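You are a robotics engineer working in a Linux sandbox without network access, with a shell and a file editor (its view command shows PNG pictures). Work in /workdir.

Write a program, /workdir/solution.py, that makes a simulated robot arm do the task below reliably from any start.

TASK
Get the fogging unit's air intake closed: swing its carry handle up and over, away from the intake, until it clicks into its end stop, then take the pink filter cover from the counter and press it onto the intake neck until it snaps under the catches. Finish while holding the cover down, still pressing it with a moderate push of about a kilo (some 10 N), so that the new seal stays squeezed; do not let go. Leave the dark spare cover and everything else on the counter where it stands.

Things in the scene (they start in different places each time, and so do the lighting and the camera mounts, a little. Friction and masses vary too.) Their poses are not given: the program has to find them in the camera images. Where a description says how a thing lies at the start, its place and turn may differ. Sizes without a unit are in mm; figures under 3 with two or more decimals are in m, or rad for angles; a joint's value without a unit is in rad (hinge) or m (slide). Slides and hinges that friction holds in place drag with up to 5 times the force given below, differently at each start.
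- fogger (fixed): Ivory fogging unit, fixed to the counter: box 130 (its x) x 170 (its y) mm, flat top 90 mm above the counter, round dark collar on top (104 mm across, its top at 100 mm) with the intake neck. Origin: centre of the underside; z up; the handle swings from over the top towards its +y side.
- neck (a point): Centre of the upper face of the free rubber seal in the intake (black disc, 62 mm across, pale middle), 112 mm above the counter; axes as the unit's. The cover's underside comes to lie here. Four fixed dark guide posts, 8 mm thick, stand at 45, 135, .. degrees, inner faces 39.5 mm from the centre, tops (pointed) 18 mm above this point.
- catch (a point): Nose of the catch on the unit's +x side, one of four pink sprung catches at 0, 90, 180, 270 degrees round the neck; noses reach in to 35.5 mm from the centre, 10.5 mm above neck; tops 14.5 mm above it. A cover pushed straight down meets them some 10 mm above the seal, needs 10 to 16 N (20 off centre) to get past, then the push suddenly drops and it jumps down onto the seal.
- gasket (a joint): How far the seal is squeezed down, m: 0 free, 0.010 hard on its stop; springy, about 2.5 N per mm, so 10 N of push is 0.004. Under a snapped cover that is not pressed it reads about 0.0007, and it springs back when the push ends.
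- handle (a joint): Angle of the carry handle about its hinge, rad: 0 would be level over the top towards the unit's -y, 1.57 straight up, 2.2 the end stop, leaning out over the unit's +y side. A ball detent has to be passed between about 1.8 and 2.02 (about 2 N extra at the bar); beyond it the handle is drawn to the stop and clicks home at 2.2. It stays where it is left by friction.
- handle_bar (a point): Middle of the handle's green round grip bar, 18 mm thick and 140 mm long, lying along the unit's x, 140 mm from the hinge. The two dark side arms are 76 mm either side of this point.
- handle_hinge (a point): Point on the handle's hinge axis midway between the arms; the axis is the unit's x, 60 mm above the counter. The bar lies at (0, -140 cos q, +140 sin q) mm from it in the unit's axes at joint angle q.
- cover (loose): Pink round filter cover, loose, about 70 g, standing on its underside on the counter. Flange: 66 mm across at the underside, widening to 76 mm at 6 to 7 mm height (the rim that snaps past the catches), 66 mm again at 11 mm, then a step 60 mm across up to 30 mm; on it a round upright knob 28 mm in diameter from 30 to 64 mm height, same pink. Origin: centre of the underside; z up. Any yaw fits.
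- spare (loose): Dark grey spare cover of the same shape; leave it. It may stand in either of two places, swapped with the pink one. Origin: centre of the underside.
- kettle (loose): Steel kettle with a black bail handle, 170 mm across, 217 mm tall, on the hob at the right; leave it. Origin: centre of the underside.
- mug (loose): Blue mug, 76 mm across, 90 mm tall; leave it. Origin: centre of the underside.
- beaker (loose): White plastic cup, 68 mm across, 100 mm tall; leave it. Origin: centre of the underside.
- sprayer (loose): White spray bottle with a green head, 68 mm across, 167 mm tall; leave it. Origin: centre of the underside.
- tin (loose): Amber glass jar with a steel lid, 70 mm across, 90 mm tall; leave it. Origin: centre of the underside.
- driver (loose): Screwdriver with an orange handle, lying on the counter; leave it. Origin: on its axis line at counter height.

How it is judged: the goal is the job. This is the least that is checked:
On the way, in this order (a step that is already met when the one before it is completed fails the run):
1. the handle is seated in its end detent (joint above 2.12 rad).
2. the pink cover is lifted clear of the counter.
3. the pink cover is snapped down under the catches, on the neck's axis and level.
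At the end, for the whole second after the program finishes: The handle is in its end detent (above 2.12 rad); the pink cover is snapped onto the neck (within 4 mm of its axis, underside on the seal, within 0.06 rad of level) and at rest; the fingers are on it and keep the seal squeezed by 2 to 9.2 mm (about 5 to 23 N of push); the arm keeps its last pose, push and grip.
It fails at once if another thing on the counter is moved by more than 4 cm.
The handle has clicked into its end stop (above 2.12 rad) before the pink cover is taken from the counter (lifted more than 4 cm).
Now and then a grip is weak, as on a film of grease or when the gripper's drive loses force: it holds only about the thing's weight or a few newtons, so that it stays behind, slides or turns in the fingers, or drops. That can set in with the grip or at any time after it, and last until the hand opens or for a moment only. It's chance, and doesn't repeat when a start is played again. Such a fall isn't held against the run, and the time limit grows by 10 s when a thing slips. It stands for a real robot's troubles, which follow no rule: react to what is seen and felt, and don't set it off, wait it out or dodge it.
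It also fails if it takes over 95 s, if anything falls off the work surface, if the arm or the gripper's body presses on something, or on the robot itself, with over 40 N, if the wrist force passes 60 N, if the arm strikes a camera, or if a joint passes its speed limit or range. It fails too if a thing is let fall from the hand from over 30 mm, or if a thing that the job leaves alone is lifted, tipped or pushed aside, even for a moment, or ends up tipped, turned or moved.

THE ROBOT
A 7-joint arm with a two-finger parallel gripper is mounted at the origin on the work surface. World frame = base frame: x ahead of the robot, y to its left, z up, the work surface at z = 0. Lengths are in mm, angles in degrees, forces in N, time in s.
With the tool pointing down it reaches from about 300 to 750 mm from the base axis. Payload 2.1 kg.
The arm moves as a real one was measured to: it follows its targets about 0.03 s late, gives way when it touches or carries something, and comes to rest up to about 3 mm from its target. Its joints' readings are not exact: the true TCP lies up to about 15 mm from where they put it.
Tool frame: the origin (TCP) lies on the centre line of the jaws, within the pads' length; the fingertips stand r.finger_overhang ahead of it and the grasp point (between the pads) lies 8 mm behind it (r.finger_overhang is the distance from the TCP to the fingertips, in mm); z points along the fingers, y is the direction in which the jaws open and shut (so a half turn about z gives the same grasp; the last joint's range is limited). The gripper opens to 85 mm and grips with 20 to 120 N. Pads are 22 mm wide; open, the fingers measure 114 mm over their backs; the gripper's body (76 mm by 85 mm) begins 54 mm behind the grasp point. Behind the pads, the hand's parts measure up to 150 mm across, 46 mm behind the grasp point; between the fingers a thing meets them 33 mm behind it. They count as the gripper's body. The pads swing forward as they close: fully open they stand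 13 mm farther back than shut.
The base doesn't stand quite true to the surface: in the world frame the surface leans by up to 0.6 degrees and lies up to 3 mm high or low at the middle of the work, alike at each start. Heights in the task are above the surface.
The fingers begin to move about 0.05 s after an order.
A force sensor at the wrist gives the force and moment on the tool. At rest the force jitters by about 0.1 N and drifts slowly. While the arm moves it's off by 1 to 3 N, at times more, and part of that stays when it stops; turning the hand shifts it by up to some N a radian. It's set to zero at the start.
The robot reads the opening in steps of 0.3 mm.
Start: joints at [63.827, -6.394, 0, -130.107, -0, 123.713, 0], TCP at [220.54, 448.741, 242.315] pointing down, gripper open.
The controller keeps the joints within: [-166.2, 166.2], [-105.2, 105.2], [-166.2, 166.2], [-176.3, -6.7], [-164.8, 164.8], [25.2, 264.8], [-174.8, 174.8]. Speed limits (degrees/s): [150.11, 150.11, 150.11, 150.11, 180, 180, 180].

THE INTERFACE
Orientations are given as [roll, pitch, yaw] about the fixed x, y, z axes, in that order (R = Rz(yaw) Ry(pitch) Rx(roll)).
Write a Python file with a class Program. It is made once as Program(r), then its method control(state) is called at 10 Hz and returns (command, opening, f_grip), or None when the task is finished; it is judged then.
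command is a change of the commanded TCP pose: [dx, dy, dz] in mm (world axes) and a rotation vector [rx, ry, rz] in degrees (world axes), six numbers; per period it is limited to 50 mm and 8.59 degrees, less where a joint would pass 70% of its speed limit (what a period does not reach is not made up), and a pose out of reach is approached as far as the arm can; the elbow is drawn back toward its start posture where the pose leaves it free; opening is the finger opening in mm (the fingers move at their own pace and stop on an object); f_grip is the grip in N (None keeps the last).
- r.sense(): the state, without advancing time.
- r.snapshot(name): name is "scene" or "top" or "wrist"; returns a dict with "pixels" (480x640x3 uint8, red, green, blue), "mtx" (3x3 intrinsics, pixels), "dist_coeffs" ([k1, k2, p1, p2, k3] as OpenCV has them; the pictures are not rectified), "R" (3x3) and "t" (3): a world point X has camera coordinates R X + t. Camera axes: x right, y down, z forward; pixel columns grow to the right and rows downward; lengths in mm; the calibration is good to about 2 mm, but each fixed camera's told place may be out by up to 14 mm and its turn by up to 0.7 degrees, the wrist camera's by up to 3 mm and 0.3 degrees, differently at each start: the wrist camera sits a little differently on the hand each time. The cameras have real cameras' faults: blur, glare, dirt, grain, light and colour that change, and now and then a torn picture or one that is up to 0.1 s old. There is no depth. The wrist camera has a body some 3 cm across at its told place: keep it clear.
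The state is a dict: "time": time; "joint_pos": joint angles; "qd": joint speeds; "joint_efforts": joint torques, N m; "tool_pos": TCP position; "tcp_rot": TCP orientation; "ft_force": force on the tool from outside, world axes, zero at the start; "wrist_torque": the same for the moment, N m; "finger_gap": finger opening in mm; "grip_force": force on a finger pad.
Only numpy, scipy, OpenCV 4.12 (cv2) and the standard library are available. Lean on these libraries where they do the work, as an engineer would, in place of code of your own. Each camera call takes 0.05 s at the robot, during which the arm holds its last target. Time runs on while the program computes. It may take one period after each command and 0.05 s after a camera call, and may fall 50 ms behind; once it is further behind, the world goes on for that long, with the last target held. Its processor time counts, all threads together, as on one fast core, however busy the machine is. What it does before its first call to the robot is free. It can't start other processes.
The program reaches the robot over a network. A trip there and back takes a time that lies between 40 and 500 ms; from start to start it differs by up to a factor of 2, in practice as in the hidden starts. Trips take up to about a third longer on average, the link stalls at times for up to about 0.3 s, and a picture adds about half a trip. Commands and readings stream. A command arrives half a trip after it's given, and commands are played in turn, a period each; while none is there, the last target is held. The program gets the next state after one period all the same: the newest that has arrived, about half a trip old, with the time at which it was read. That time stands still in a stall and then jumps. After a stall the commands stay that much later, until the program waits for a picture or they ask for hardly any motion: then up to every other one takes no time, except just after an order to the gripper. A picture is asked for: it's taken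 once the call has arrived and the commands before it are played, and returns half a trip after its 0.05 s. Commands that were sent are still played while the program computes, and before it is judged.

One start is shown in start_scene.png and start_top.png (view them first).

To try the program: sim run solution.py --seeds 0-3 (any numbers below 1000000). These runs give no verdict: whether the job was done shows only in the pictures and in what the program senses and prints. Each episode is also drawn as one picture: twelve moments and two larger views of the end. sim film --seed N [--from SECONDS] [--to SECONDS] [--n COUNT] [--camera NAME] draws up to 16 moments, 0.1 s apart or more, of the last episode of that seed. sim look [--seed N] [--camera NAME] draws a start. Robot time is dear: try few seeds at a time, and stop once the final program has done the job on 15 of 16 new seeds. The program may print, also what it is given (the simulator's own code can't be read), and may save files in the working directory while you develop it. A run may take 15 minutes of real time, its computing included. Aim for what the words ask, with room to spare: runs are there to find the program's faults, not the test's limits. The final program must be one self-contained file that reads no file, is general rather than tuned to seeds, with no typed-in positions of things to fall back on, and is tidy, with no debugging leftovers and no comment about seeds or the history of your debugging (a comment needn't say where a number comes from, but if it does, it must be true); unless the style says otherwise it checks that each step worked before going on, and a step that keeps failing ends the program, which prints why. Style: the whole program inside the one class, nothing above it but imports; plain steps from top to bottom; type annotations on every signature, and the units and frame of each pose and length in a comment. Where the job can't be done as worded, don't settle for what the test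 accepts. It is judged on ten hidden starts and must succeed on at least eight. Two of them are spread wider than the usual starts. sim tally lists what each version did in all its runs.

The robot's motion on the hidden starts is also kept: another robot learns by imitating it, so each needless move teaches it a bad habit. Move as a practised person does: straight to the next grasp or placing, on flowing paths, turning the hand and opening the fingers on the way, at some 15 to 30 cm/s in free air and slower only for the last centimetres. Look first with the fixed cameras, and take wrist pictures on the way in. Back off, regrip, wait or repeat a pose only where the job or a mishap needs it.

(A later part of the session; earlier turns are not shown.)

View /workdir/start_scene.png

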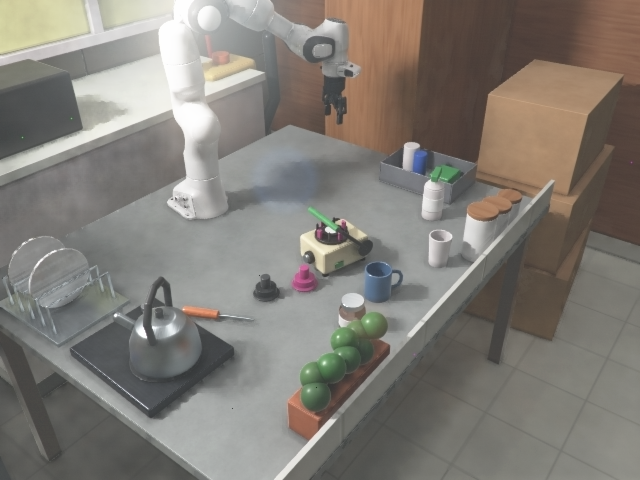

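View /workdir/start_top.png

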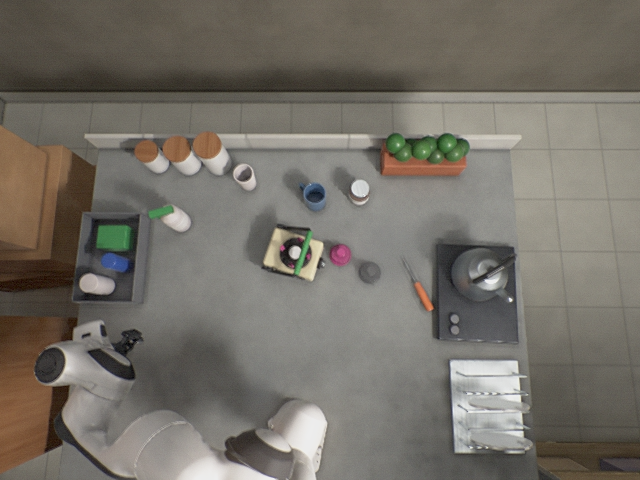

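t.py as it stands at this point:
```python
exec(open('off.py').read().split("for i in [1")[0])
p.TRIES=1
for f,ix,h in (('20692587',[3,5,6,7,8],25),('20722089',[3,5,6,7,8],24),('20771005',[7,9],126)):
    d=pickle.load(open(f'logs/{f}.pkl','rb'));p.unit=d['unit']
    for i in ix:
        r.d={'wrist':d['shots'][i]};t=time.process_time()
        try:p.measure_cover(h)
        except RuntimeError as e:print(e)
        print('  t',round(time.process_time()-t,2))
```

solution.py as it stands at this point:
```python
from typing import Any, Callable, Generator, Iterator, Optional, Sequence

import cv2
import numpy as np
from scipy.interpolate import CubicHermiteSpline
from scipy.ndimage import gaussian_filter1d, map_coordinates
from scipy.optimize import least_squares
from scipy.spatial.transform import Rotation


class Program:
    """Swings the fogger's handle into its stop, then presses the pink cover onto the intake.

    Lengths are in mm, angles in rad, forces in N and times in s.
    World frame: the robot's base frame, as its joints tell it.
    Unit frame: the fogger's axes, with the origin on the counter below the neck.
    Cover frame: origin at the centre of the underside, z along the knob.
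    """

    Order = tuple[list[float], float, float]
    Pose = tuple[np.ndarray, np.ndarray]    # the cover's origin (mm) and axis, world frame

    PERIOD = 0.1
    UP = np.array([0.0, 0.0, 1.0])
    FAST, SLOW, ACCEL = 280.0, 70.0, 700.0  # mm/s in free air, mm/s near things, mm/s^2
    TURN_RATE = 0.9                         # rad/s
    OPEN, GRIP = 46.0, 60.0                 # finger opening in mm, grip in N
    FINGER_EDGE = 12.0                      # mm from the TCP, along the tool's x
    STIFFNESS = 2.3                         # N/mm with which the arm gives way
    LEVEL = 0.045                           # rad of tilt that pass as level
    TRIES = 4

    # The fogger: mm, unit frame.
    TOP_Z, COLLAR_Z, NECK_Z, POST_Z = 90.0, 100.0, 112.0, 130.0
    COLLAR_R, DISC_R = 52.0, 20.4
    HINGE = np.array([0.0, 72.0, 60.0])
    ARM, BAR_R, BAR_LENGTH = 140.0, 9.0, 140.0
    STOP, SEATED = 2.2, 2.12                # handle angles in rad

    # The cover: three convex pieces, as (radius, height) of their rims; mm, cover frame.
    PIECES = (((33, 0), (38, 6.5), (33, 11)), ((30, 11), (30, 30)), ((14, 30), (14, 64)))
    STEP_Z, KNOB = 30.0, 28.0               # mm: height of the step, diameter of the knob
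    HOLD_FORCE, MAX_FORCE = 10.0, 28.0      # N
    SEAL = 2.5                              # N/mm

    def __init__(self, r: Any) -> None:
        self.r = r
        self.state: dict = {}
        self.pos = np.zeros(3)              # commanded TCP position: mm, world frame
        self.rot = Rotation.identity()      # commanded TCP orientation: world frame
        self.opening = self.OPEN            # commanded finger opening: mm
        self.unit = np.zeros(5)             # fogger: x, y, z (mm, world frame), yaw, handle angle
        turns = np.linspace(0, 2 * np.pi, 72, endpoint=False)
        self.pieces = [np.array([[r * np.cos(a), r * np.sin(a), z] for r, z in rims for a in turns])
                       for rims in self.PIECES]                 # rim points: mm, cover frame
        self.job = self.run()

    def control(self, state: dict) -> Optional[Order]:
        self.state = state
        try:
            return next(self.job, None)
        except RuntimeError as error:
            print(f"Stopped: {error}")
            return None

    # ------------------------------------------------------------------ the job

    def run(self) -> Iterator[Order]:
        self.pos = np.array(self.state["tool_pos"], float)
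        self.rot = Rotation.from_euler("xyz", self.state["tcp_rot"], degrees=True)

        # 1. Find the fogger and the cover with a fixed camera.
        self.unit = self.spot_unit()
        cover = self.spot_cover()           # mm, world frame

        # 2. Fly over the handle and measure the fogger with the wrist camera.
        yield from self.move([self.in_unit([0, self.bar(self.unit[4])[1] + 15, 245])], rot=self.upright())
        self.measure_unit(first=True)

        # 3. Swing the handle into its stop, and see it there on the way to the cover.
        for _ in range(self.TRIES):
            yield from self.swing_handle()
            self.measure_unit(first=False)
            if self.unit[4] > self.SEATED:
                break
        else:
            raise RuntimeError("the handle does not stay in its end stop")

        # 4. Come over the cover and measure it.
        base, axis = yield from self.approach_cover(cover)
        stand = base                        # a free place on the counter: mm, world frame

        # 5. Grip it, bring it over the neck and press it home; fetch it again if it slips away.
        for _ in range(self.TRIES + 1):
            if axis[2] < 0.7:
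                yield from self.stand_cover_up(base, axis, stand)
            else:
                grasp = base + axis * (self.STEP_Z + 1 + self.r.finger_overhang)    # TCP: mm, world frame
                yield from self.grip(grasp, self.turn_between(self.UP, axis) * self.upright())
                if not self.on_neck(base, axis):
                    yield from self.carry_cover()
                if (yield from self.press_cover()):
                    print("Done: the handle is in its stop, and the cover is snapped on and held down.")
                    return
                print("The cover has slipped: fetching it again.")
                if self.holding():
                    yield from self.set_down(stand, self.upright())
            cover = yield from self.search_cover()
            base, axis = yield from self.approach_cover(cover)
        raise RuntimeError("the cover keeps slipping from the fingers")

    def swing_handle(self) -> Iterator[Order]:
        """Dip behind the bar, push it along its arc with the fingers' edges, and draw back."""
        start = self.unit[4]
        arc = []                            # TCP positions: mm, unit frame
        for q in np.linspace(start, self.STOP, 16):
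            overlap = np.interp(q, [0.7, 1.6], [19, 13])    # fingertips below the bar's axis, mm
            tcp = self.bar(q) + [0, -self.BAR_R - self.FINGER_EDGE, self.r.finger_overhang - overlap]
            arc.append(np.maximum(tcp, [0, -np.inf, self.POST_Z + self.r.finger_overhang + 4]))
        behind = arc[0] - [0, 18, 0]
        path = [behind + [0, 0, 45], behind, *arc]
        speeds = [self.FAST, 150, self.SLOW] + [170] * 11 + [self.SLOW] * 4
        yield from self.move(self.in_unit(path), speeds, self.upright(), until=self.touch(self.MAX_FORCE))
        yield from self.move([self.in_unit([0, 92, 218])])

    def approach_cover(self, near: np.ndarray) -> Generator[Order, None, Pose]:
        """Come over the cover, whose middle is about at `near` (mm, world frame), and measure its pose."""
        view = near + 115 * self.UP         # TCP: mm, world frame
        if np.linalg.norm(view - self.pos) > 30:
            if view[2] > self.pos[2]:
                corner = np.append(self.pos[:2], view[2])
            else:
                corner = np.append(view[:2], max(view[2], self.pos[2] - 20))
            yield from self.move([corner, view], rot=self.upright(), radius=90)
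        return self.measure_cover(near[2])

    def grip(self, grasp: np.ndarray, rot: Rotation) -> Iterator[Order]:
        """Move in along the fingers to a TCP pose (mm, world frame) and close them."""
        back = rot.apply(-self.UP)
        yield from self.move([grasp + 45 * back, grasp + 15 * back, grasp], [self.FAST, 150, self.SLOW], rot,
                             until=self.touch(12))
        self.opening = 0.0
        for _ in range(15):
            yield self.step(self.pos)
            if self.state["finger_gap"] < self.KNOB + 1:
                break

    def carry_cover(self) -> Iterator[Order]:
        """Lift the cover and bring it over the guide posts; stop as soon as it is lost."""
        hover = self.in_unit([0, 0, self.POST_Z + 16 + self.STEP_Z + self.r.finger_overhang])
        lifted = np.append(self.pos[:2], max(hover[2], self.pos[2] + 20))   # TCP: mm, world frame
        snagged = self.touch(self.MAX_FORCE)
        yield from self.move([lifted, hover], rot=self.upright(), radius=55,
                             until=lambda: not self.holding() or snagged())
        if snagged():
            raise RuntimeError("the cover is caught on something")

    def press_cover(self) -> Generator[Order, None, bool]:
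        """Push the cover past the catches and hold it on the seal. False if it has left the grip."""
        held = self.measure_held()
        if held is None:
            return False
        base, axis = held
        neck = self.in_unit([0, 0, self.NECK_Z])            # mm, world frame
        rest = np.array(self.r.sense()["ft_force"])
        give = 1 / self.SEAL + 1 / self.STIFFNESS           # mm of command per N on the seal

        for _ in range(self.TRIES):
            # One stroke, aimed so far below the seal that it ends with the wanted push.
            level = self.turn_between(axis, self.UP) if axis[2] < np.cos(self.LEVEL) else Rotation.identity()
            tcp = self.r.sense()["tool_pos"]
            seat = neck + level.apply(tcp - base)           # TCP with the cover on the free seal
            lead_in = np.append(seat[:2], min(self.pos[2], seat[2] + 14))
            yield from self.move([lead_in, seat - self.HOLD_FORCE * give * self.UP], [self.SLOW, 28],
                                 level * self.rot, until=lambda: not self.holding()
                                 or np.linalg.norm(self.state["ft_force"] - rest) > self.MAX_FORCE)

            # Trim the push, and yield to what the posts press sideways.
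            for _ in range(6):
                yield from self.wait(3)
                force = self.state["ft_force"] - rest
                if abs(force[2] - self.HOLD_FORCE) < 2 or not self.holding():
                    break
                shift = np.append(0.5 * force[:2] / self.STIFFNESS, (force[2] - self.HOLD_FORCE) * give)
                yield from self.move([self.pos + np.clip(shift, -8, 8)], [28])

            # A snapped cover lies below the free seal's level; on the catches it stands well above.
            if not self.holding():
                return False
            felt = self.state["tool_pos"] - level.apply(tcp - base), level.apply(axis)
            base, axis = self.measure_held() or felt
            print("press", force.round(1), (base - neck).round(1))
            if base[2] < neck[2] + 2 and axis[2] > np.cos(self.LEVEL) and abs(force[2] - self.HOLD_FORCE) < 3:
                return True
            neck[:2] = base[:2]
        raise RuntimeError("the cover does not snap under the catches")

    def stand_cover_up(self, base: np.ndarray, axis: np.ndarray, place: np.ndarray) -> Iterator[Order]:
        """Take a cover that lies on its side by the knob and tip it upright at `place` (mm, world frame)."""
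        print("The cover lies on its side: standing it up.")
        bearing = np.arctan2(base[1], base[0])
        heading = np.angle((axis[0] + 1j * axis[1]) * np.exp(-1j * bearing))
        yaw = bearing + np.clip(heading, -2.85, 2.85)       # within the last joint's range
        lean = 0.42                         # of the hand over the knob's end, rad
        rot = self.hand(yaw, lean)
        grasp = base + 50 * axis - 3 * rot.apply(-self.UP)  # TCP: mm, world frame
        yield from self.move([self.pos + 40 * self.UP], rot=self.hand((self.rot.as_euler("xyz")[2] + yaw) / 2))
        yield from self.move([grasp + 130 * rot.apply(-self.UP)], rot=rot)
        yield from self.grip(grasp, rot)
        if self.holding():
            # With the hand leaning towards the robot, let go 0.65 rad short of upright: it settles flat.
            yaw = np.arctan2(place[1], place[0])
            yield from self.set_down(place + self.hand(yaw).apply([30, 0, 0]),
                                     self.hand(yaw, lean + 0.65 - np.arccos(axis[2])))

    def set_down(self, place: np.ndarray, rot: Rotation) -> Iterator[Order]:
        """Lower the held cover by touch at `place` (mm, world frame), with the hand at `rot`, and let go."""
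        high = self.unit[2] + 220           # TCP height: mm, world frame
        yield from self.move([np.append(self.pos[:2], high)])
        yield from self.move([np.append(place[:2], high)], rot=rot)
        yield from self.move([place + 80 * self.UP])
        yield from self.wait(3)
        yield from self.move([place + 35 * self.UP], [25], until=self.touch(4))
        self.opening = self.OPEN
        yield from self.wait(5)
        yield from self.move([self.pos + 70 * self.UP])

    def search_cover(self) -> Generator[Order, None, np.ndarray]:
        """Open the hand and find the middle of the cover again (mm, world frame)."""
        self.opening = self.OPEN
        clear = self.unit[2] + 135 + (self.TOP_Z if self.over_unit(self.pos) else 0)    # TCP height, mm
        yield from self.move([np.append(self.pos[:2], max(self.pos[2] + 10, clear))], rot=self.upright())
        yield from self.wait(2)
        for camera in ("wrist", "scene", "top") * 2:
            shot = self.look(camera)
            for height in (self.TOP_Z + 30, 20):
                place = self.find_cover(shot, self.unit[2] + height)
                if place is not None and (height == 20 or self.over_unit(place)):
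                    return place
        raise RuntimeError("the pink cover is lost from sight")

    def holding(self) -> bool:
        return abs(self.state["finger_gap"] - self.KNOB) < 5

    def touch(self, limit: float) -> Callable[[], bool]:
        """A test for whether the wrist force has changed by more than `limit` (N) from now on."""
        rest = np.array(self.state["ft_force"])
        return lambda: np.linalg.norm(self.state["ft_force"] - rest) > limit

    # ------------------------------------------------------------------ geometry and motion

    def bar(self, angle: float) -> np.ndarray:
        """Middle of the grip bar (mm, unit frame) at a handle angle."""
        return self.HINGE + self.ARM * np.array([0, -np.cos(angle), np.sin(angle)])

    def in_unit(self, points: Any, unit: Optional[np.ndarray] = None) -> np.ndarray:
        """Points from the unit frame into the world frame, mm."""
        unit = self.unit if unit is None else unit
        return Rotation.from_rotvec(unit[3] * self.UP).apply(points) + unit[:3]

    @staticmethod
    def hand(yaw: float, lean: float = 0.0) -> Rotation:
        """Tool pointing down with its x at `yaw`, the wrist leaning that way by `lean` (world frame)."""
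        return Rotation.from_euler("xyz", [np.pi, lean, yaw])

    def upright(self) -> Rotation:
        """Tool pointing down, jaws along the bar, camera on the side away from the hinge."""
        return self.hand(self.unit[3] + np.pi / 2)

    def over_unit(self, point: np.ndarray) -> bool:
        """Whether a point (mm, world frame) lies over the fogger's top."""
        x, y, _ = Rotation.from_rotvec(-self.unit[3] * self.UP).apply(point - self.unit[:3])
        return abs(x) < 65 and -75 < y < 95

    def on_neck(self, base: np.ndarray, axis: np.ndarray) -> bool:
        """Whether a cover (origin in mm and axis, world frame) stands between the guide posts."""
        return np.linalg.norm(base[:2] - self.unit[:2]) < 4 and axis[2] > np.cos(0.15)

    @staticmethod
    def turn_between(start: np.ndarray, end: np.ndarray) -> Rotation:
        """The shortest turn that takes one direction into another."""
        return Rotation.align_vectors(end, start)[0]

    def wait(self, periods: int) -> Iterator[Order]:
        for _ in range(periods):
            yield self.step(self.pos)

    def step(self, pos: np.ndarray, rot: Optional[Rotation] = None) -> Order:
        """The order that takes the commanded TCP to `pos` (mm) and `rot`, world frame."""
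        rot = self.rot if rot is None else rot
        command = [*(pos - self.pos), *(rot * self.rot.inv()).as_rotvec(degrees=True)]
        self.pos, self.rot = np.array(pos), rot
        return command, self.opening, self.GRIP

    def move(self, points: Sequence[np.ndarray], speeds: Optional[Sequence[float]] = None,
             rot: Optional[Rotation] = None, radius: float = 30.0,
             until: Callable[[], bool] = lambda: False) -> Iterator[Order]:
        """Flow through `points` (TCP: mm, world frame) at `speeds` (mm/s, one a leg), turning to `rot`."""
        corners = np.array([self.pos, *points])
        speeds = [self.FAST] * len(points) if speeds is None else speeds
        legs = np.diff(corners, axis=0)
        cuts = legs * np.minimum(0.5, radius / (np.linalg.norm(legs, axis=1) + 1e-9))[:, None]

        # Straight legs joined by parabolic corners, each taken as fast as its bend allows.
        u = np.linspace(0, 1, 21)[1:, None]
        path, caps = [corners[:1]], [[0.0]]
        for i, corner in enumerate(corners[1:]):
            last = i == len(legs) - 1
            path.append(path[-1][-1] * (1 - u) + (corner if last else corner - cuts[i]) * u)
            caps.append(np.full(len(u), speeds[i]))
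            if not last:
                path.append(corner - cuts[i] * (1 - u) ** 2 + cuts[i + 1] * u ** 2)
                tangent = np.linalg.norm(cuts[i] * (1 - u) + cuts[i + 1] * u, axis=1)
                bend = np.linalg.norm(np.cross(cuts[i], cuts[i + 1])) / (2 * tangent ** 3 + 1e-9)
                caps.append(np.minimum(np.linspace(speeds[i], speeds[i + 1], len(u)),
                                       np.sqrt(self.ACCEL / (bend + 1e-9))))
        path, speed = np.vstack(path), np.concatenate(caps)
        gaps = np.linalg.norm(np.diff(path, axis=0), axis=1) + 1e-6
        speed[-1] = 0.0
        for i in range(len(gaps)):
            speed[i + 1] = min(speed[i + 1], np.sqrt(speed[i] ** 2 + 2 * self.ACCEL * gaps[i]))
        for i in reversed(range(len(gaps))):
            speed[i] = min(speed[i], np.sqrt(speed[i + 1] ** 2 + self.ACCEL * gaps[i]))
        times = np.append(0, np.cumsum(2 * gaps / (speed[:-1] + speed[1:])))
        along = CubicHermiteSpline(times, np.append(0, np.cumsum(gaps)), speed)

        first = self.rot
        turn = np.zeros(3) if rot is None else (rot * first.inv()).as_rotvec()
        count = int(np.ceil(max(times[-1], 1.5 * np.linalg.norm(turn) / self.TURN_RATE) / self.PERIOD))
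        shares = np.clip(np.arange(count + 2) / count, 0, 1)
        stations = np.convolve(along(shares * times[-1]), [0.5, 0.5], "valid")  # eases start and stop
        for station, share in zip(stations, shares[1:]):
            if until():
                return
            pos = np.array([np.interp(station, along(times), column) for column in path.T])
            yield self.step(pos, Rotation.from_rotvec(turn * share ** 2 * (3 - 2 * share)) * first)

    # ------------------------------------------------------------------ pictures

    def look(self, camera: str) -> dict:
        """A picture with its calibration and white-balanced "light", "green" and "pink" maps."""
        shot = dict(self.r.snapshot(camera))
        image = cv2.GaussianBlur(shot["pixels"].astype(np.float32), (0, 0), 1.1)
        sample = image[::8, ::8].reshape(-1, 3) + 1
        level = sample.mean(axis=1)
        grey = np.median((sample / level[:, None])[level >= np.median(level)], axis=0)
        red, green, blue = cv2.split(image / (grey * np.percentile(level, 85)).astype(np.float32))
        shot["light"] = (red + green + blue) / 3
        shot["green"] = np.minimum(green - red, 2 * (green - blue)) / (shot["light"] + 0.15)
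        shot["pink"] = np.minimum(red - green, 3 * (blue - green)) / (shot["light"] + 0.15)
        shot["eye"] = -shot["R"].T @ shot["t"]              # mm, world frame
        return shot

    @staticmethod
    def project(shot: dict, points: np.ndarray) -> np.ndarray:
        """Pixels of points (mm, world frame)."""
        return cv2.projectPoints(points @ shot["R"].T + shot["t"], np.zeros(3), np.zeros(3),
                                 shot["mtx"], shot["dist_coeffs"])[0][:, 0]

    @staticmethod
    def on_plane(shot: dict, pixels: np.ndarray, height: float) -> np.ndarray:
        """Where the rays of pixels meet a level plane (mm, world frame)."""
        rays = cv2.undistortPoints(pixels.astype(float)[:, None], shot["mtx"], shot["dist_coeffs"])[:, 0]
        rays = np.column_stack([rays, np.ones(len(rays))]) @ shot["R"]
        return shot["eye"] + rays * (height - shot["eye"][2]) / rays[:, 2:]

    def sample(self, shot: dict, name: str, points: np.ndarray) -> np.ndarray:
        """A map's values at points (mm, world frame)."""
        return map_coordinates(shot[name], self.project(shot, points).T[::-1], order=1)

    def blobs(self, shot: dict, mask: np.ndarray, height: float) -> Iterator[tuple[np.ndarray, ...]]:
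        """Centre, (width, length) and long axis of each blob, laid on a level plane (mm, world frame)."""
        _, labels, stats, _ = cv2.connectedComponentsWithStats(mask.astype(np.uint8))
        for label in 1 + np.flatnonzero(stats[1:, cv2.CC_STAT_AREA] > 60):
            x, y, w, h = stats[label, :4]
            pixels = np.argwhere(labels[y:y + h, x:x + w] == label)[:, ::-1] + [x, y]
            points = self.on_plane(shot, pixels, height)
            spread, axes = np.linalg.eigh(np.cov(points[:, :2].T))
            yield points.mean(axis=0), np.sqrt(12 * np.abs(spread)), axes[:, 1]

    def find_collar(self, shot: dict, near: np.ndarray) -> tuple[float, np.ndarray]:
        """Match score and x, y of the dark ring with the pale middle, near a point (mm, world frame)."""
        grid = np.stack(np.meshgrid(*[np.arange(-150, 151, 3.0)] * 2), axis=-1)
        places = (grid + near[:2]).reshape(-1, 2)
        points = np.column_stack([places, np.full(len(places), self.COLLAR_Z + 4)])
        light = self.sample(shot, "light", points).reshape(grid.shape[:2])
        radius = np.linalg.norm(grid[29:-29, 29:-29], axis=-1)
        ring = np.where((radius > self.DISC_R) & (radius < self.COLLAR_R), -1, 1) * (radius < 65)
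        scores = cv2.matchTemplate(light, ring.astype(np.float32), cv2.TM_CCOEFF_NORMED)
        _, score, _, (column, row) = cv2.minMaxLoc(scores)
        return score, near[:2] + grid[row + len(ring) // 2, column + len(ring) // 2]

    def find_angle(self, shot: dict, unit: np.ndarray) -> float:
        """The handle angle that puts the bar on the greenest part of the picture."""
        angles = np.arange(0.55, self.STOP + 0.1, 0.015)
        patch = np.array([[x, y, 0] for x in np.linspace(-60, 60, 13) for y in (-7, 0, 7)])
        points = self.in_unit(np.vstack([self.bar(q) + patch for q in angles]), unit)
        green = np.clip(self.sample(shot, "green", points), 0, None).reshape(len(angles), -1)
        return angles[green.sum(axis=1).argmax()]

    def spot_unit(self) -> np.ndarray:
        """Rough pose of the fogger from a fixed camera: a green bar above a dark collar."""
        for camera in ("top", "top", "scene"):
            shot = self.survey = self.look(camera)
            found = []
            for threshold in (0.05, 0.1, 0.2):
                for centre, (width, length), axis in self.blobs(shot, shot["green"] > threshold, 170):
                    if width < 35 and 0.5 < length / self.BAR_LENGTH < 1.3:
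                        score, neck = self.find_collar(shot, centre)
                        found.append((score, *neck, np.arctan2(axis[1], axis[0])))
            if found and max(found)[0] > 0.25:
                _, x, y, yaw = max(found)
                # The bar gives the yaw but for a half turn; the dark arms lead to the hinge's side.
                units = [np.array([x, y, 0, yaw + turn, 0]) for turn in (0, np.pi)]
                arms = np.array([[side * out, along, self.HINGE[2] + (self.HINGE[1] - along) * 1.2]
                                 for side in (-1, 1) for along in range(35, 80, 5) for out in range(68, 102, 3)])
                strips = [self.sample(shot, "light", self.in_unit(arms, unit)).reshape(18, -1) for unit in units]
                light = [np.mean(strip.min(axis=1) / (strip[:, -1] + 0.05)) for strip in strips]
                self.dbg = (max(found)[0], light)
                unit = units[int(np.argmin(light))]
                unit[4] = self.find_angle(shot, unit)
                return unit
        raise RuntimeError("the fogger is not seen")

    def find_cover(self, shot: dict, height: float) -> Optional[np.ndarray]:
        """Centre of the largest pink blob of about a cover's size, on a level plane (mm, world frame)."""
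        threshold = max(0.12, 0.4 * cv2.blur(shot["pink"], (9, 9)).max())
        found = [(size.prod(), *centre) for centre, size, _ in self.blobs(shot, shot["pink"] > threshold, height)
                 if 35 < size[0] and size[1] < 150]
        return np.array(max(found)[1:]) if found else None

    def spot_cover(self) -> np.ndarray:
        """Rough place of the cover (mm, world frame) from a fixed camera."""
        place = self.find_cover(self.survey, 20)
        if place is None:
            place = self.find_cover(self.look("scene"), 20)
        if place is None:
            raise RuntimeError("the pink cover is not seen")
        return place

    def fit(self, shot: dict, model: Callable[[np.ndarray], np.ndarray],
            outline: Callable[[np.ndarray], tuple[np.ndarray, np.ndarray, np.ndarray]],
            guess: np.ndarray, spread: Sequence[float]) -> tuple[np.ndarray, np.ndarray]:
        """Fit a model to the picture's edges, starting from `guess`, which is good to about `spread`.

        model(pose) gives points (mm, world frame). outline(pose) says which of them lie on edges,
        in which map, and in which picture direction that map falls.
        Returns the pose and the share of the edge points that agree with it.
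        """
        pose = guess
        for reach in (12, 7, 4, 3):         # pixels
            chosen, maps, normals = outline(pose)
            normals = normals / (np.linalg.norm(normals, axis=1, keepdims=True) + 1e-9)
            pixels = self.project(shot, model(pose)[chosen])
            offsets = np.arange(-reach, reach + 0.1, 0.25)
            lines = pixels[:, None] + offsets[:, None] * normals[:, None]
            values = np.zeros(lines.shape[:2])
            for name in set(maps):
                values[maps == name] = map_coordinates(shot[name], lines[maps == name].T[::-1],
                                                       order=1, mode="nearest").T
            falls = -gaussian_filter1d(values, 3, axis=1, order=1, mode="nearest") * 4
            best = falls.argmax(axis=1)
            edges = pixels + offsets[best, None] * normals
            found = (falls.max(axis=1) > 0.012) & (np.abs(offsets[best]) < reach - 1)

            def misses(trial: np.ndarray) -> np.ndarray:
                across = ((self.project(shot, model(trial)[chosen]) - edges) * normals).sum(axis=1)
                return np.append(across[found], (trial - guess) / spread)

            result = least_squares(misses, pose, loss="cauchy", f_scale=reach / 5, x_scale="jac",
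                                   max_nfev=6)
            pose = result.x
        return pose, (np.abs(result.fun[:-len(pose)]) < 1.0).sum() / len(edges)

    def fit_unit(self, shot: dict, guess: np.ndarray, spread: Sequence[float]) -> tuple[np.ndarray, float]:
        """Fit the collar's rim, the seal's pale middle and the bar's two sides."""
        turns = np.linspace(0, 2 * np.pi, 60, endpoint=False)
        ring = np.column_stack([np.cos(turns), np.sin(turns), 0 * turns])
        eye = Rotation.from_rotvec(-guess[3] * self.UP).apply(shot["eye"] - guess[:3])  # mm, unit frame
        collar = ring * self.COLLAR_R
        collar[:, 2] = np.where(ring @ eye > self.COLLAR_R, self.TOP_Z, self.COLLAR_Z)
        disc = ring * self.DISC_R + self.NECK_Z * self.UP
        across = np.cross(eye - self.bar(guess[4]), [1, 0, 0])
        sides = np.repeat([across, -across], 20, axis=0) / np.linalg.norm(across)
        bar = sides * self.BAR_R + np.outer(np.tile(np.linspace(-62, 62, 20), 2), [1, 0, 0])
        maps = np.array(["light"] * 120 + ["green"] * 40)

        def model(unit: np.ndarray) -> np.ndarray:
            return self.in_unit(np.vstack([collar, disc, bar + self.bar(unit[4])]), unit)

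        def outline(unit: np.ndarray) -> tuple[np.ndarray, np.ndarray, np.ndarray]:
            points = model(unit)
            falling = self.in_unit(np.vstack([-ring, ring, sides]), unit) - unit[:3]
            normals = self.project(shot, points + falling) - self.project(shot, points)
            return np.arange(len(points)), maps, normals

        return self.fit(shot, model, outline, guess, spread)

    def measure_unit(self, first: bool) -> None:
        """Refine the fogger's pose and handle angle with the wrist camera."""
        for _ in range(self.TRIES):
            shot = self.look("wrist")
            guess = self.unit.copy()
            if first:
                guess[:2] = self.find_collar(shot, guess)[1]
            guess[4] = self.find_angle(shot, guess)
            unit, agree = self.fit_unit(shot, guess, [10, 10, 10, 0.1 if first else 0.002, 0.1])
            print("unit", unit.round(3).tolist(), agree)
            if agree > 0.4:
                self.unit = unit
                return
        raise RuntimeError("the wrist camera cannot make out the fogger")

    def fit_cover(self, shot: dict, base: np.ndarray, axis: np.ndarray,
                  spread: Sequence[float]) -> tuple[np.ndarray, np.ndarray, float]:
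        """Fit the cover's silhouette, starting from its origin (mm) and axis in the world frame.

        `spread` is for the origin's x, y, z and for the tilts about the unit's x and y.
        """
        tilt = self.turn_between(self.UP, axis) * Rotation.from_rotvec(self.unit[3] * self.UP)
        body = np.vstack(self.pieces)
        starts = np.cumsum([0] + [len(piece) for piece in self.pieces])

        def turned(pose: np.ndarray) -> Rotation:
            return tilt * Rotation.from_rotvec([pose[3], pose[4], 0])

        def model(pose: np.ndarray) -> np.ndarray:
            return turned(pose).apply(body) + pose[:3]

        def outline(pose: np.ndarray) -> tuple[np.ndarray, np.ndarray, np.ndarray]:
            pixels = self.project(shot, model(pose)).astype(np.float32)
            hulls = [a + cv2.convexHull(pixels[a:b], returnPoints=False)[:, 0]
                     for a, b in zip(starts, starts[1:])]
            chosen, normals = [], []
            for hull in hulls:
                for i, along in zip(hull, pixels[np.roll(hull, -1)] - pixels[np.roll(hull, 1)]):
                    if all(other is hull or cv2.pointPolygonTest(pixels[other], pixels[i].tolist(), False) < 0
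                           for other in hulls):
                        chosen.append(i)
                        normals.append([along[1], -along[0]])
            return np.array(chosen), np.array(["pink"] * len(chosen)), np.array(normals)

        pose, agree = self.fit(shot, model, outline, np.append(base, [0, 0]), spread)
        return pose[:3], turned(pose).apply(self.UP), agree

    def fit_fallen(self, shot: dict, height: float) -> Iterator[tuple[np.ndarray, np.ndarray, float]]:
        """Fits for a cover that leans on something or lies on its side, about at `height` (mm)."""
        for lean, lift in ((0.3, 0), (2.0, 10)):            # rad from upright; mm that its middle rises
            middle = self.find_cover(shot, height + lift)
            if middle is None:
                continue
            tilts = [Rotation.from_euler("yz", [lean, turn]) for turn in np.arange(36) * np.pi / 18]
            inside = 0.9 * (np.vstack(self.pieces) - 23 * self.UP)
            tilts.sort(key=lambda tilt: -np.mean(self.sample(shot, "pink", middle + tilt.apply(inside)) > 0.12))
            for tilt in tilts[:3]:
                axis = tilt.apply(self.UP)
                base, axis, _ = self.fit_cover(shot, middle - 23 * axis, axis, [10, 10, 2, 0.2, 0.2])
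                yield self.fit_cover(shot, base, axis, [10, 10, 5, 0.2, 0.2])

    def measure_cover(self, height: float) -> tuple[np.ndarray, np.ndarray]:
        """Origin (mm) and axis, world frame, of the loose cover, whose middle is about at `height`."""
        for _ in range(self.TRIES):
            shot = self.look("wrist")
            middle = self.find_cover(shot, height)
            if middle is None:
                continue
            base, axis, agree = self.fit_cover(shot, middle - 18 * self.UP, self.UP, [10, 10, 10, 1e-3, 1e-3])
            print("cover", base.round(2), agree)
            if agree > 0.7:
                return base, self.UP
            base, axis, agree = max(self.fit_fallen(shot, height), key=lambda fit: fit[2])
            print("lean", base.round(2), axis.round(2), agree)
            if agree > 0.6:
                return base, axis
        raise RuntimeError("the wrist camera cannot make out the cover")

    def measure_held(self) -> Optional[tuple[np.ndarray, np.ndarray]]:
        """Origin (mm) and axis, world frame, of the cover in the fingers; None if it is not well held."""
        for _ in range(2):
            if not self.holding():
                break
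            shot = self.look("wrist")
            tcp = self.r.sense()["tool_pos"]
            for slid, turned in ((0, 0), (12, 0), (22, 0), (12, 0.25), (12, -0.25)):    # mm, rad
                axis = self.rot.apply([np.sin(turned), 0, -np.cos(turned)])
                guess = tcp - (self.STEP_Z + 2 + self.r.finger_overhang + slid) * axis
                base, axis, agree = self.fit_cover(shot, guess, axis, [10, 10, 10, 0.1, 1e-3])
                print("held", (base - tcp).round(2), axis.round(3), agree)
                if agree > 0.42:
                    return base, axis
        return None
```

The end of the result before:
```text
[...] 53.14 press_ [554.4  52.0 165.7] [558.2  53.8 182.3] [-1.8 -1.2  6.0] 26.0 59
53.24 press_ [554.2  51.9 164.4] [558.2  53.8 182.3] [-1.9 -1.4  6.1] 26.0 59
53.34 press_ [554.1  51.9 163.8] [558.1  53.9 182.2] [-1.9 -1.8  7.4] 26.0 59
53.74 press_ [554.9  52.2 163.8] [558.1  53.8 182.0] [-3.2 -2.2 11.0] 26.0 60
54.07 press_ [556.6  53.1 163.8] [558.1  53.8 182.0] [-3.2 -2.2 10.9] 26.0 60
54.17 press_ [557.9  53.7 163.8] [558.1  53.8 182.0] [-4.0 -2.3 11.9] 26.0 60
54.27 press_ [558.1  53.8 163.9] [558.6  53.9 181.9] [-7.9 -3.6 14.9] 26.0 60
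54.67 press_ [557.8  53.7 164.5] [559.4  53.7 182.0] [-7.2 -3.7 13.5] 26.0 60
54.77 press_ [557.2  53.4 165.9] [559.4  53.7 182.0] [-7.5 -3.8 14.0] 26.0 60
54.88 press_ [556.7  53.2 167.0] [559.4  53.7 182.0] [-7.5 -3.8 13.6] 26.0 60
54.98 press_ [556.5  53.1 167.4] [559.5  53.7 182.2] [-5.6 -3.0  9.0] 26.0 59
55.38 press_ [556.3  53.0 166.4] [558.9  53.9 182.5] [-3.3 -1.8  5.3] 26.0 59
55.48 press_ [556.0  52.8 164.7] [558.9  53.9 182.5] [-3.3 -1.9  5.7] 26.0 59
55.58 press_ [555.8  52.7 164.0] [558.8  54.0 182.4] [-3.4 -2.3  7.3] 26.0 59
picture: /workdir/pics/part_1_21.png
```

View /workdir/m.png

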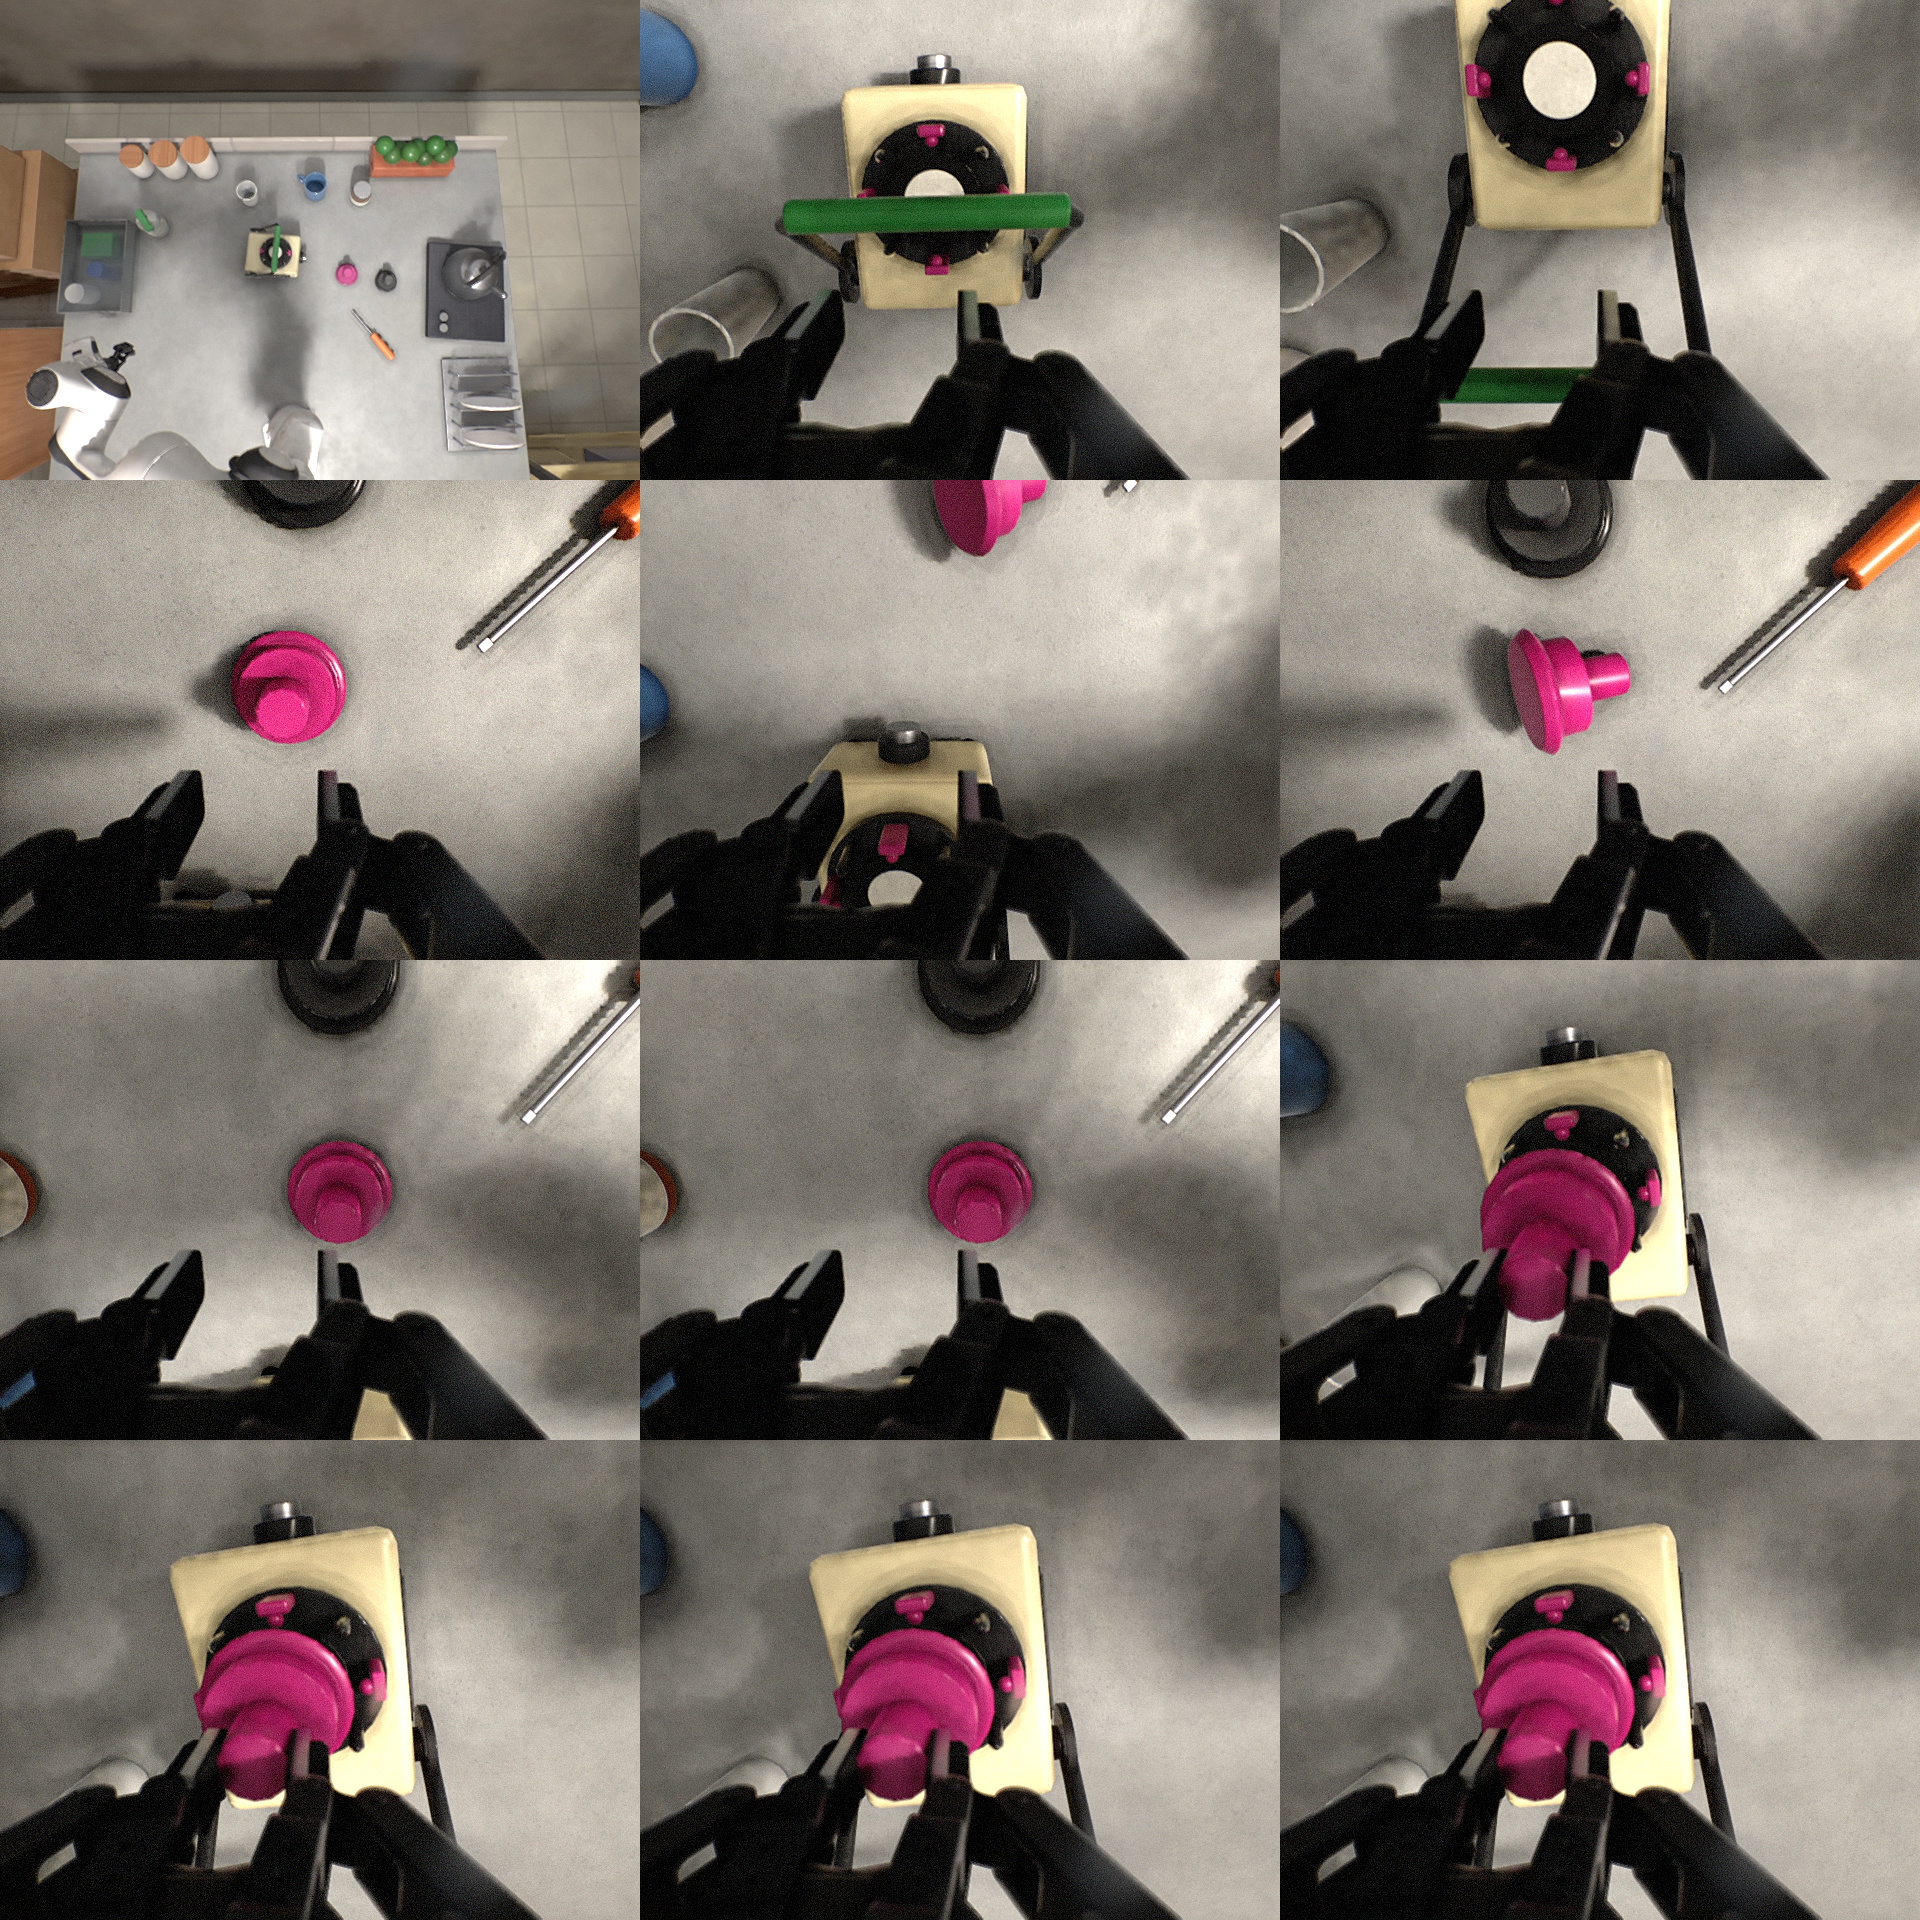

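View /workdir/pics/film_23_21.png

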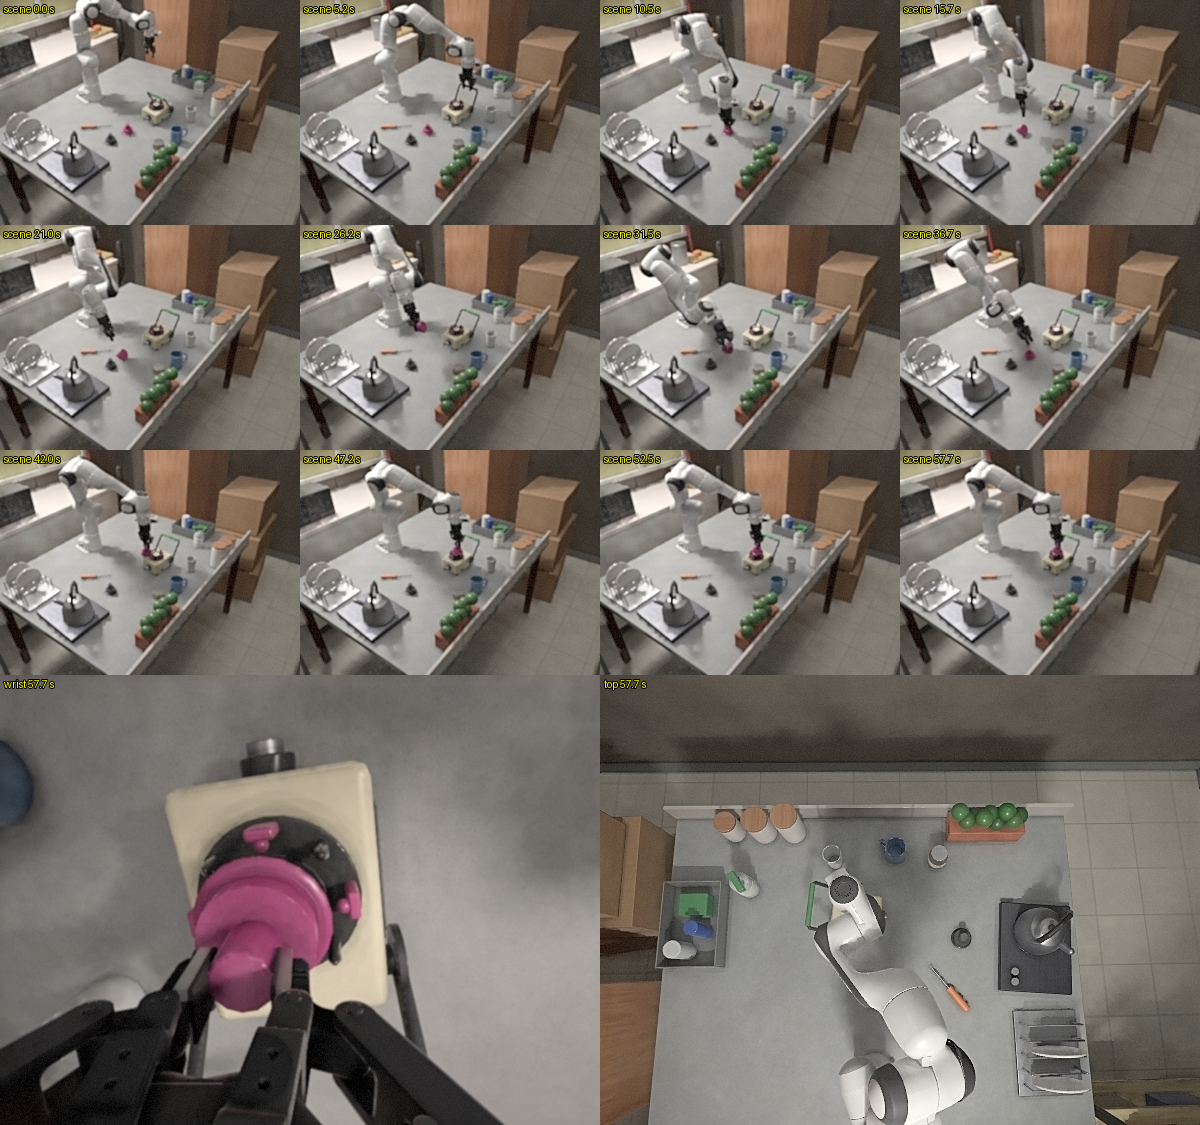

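```bash
cd /workdir; python3 - <<'E'
s=open('solution.py').read()
def between(a,b,new):
    global s
    i=s.index(a);j=s.index(b,i) if b else len(s)
    s=s[:i]+new+s[j:]
def rep(a,b):
    global s
    assert a in s,a
    s=s.replace(a,b)
rep('''        self.pos = np.array(self.state["tool_pos"], float)
        self.rot = Rotation.from_euler("xyz", self.state["tcp_rot"], degrees=True)
''','''        self.pos, self.rot = self.read_pose()
''')
rep('''    def wait(self''','''    def read_pose(self) -> tuple[np.ndarray, Rotation]:
        """The TCP's position (mm) and orientation as the joints tell them, world frame."""
        return np.array(self.state["tool_pos"]), Rotation.from_euler("xyz", self.state["tcp_rot"], degrees=True)

    def reach(self, pos: np.ndarray, rot: Rotation) -> Iterator[Order]:
        """Go to an awkward TCP pose (mm, world frame), making up for what the joints' speed limits cut off."""
        for _ in range(self.TRIES):
            yield from self.move([pos], [150], rot)
            yield from self.wait(3)
            actual, turned = self.read_pose()
            if np.linalg.norm(actual - pos) < 4 and (turned * rot.inv()).magnitude() < 0.02:
                return
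            self.pos, self.rot = actual, turned
        raise RuntimeError("a pose that is needed to fetch the cover is out of reach")

    def wait(self''')
rep("self.move([grasp + 130 * rot.apply(-self.UP)], rot=rot)","self.reach(grasp + 130 * rot.apply(-self.UP), rot)")
rep('''        yield from self.move([np.append(self.pos[:2], high)])
        yield from self.move([np.append(place[:2], high)], rot=rot)
        yield from self.move([place + 80 * self.UP])
        yield from self.wait(3)
''','''        yield from self.move([np.append(self.pos[:2], high)])
        yield from self.reach(np.append(place[:2], high), rot)
        yield from self.reach(place + 80 * self.UP, rot)
''')
rep("self.move([self.pos + 70 * self.UP])","self.move([self.pos + 70 * self.UP], [100])")
rep('''        yield from self.move([np.append(self.pos[:2], max(self.pos[2] + 10, clear))], rot=self.upright())
        yield from self.wait(2)
''','''        yield from self.reach(np.append(self.pos[:2], max(self.pos[2] + 10, clear)), self.upright())
''')
rep("(self.TOP_Z + 30, 20)","(self.POST_Z, 20)")
rep("self.POST_Z + 16 +","self.POST_Z + 22 +")
rep("for lean, lift in ((0.3, 0), (2.0, 10)):            # rad from upright; mm that its middle rises",
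    "for lean, headings, lift in ((0.3, 5, 0), (2.0, 36, 10)):   # rad; count; mm that its middle rises")
rep("np.arange(36) * np.pi / 18]","np.arange(headings) * 2 * np.pi / headings]")
rep("tilts[:3]","tilts[:5]")
rep("[10, 10, 2, 0.2, 0.2]","[10, 10, 12 - lift, 0.3, 0.3]")
between("    def measure_held",None,'''    def measure_held(self, shot: dict) -> Optional[Pose]:
        """The pose of the cover in the fingers, where it may have slid or turned; None if it is unclear."""
        tcp = self.r.sense()["tool_pos"]    # mm, world frame
        best, least = None, 0.42
        for slid, turned in ((0, 0), (10, 0), (20, 0), (10, 0.25), (10, -0.25)):    # mm, rad
            axis = self.rot.apply([np.sin(turned), 0, -np.cos(turned)])
            guess = tcp - (self.STEP_Z + 1 + self.r.finger_overhang + slid) * axis
            base, axis, agree = self.fit_cover(shot, guess, axis, [10, 10, 10, 0.1, 1e-3])
            print("held", (base - tcp).round(2), axis.round(3), agree)
            if agree > least:
                best, least = (base, axis), agree
            if least > 0.5:
                break
        return best
''')
rep('''        held = self.measure_held()
        if held is None:
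            return False
''','''        for _ in range(2):
            if not self.holding():
                return False
            shot = self.look("wrist")
            held = self.measure_held(shot)
            if held is not None:
                break
        else:
            return False
''')
rep("self.measure_held() or felt",'self.measure_held(self.look("wrist")) or felt')
open('solution.py','w').write(s)
E
python3 t.py | grep -v "^cover"
cat > t2.py <<'E'
exec(open('off.py').read().split("for i in [1")[0])
import glob,io,contextlib
np.set_printoptions(suppress=True,precision=1)
for f in sorted(glob.glob('logs/*')):
    d=pickle.load(open(f,'rb'));p.unit=d['unit']
    hov=[s for s in d['shots'] if s['cam']=='wrist' and 22<s['st']['finger_gap']<30]
    if not hov: continue
    o=[]
    for h in (hov[0],hov[-1]):
      r.d={'wrist':h};s=p.look('wrist')
      for off in ([0,0],[4,-4]):
        g=p.unit.copy();g[:2]+=off
        u,a=p.fit_unit(s,g,[5,5,.01,1e-3,1e-3]);o+=[(u-p.unit)[:2],round(float(a),2)]
    print(f,*o)
E
python3 t2.py
```

```text
  t 0.04
lean [ 492.56 -227.02   44.18] [-0.9  -0.04 -0.44] 0.8672566371681416
  t 0.66
lean [ 492.56 -227.03   44.15] [-0.9  -0.04 -0.44] 0.8495575221238938
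  t 0.68
lean [ 492.56 -226.98   43.95] [-0.9  -0.04 -0.44] 0.8584070796460177
  t 0.7
lean [ 492.52 -226.93   43.77] [-0.9  -0.04 -0.44] 0.8495575221238938
  t 0.65
  t 0.05
lean [ 562.47 -102.03   33.5 ] [ 0.35 -0.86 -0.38] 0.7456140350877193
  t 0.66
lean [ 562.54 -102.02   33.55] [ 0.35 -0.86 -0.38] 0.7543859649122807
  t 0.63
lean [ 562.47 -102.03   33.47] [ 0.35 -0.86 -0.37] 0.7345132743362832
  t 0.6
lean [ 562.31 -102.18   33.84] [ 0.35 -0.86 -0.37] 0.6902654867256637
  t 0.63
lean [546.6   50.6  131.76] [-0.01  0.27  0.96] 0.8148148148148148
  t 0.65
lean [545.75  55.42 128.27] [-0.1   0.12  0.99] 0.782608695652174
  t 0.63
logs/20267885.pkl [0.4 1.1] 0.21 [0.4 1.1] 0.21 [0.1 1.7] 0.21 [ 1.3 -4.4] 0.12
logs/20399924.pkl [-0.9  0.5] 0.22 [ 3.6 -3.7] 0.19 [-1.3  1. ] 0.24 [-1.2  1. ] 0.23
logs/20425522.pkl [0.  0.5] 0.24 [0.  0.5] 0.24 [-0.4  0.7] 0.23 [-0.3  0.6] 0.24
logs/20427273.pkl [0.  1.2] 0.21 [-0.   1.1] 0.19 [-0.5  1.4] 0.22 [ 2.4 -5.7] 0.14
logs/20428754.pkl [0.2 1.2] 0.23 [0.2 1.2] 0.21 [-0.2  1.6] 0.21 [ 2.  -2.2] 0.1
logs/20495637.pkl [-0.2  0.6] 0.23 [-0.3  0.6] 0.23 [-0.6  1. ] 0.23 [ 2.1 -2.1] 0.11
logs/20496463.pkl [-0.6  0.4] 0.24 [-0.6  0.4] 0.23 [-1.1  0.7] 0.19 [-1.1  0.7] 0.21
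logs/20497634.pkl [-0.3  0.6] 0.25 [-0.4  0.6] 0.25 [-0.9  0.7] 0.21 [ 1.7 -3.8] 0.17
logs/20513429.pkl [-0.3  0.7] 0.26 [-0.4  0.7] 0.25 [-0.6  1. ] 0.26 [ 1.5 -2.9] 0.14
logs/20521005.pkl [-0.5  0.7] 0.24 [-0.5  0.7] 0.26 [-1.   1.1] 0.24 [-1.  1.] 0.23
logs/20522189.pkl [0.1 0.7] 0.21 [0.  0.7] 0.21 [-0.1  1. ] 0.23 [-0.2  1. ] 0.23
logs/20527208.pkl [-0.1  0.6] 0.21 [ 2.4 -4.8] 0.13 [-0.6  0.9] 0.21 [-0.5  0.9] 0.21
logs/20535999.pkl [-0.4  0.5] 0.2 [ 0.3 -5.4] 0.14 [-0.7  1. ] 0.23 [0.1 0.4] 0.16
logs/20964415.pkl [-2.4  2.4] 0.21 [-2.4  2.4] 0.21 [-3.   2.4] 0.17 [1.5 2.8] 0.15
logs/21017889.pkl [-1.1 -0.1] 0.24 [-1.1 -0.1] 0.24 [-1.4  0.4] 0.28 [ 2.4 -3.1] 0.17
logs/21047590.pkl [-0.2  0.4] 0.23 [-0.2  0.4] 0.23 [-0.4  0.7] 0.26 [-0.4  0.7] 0.26
```

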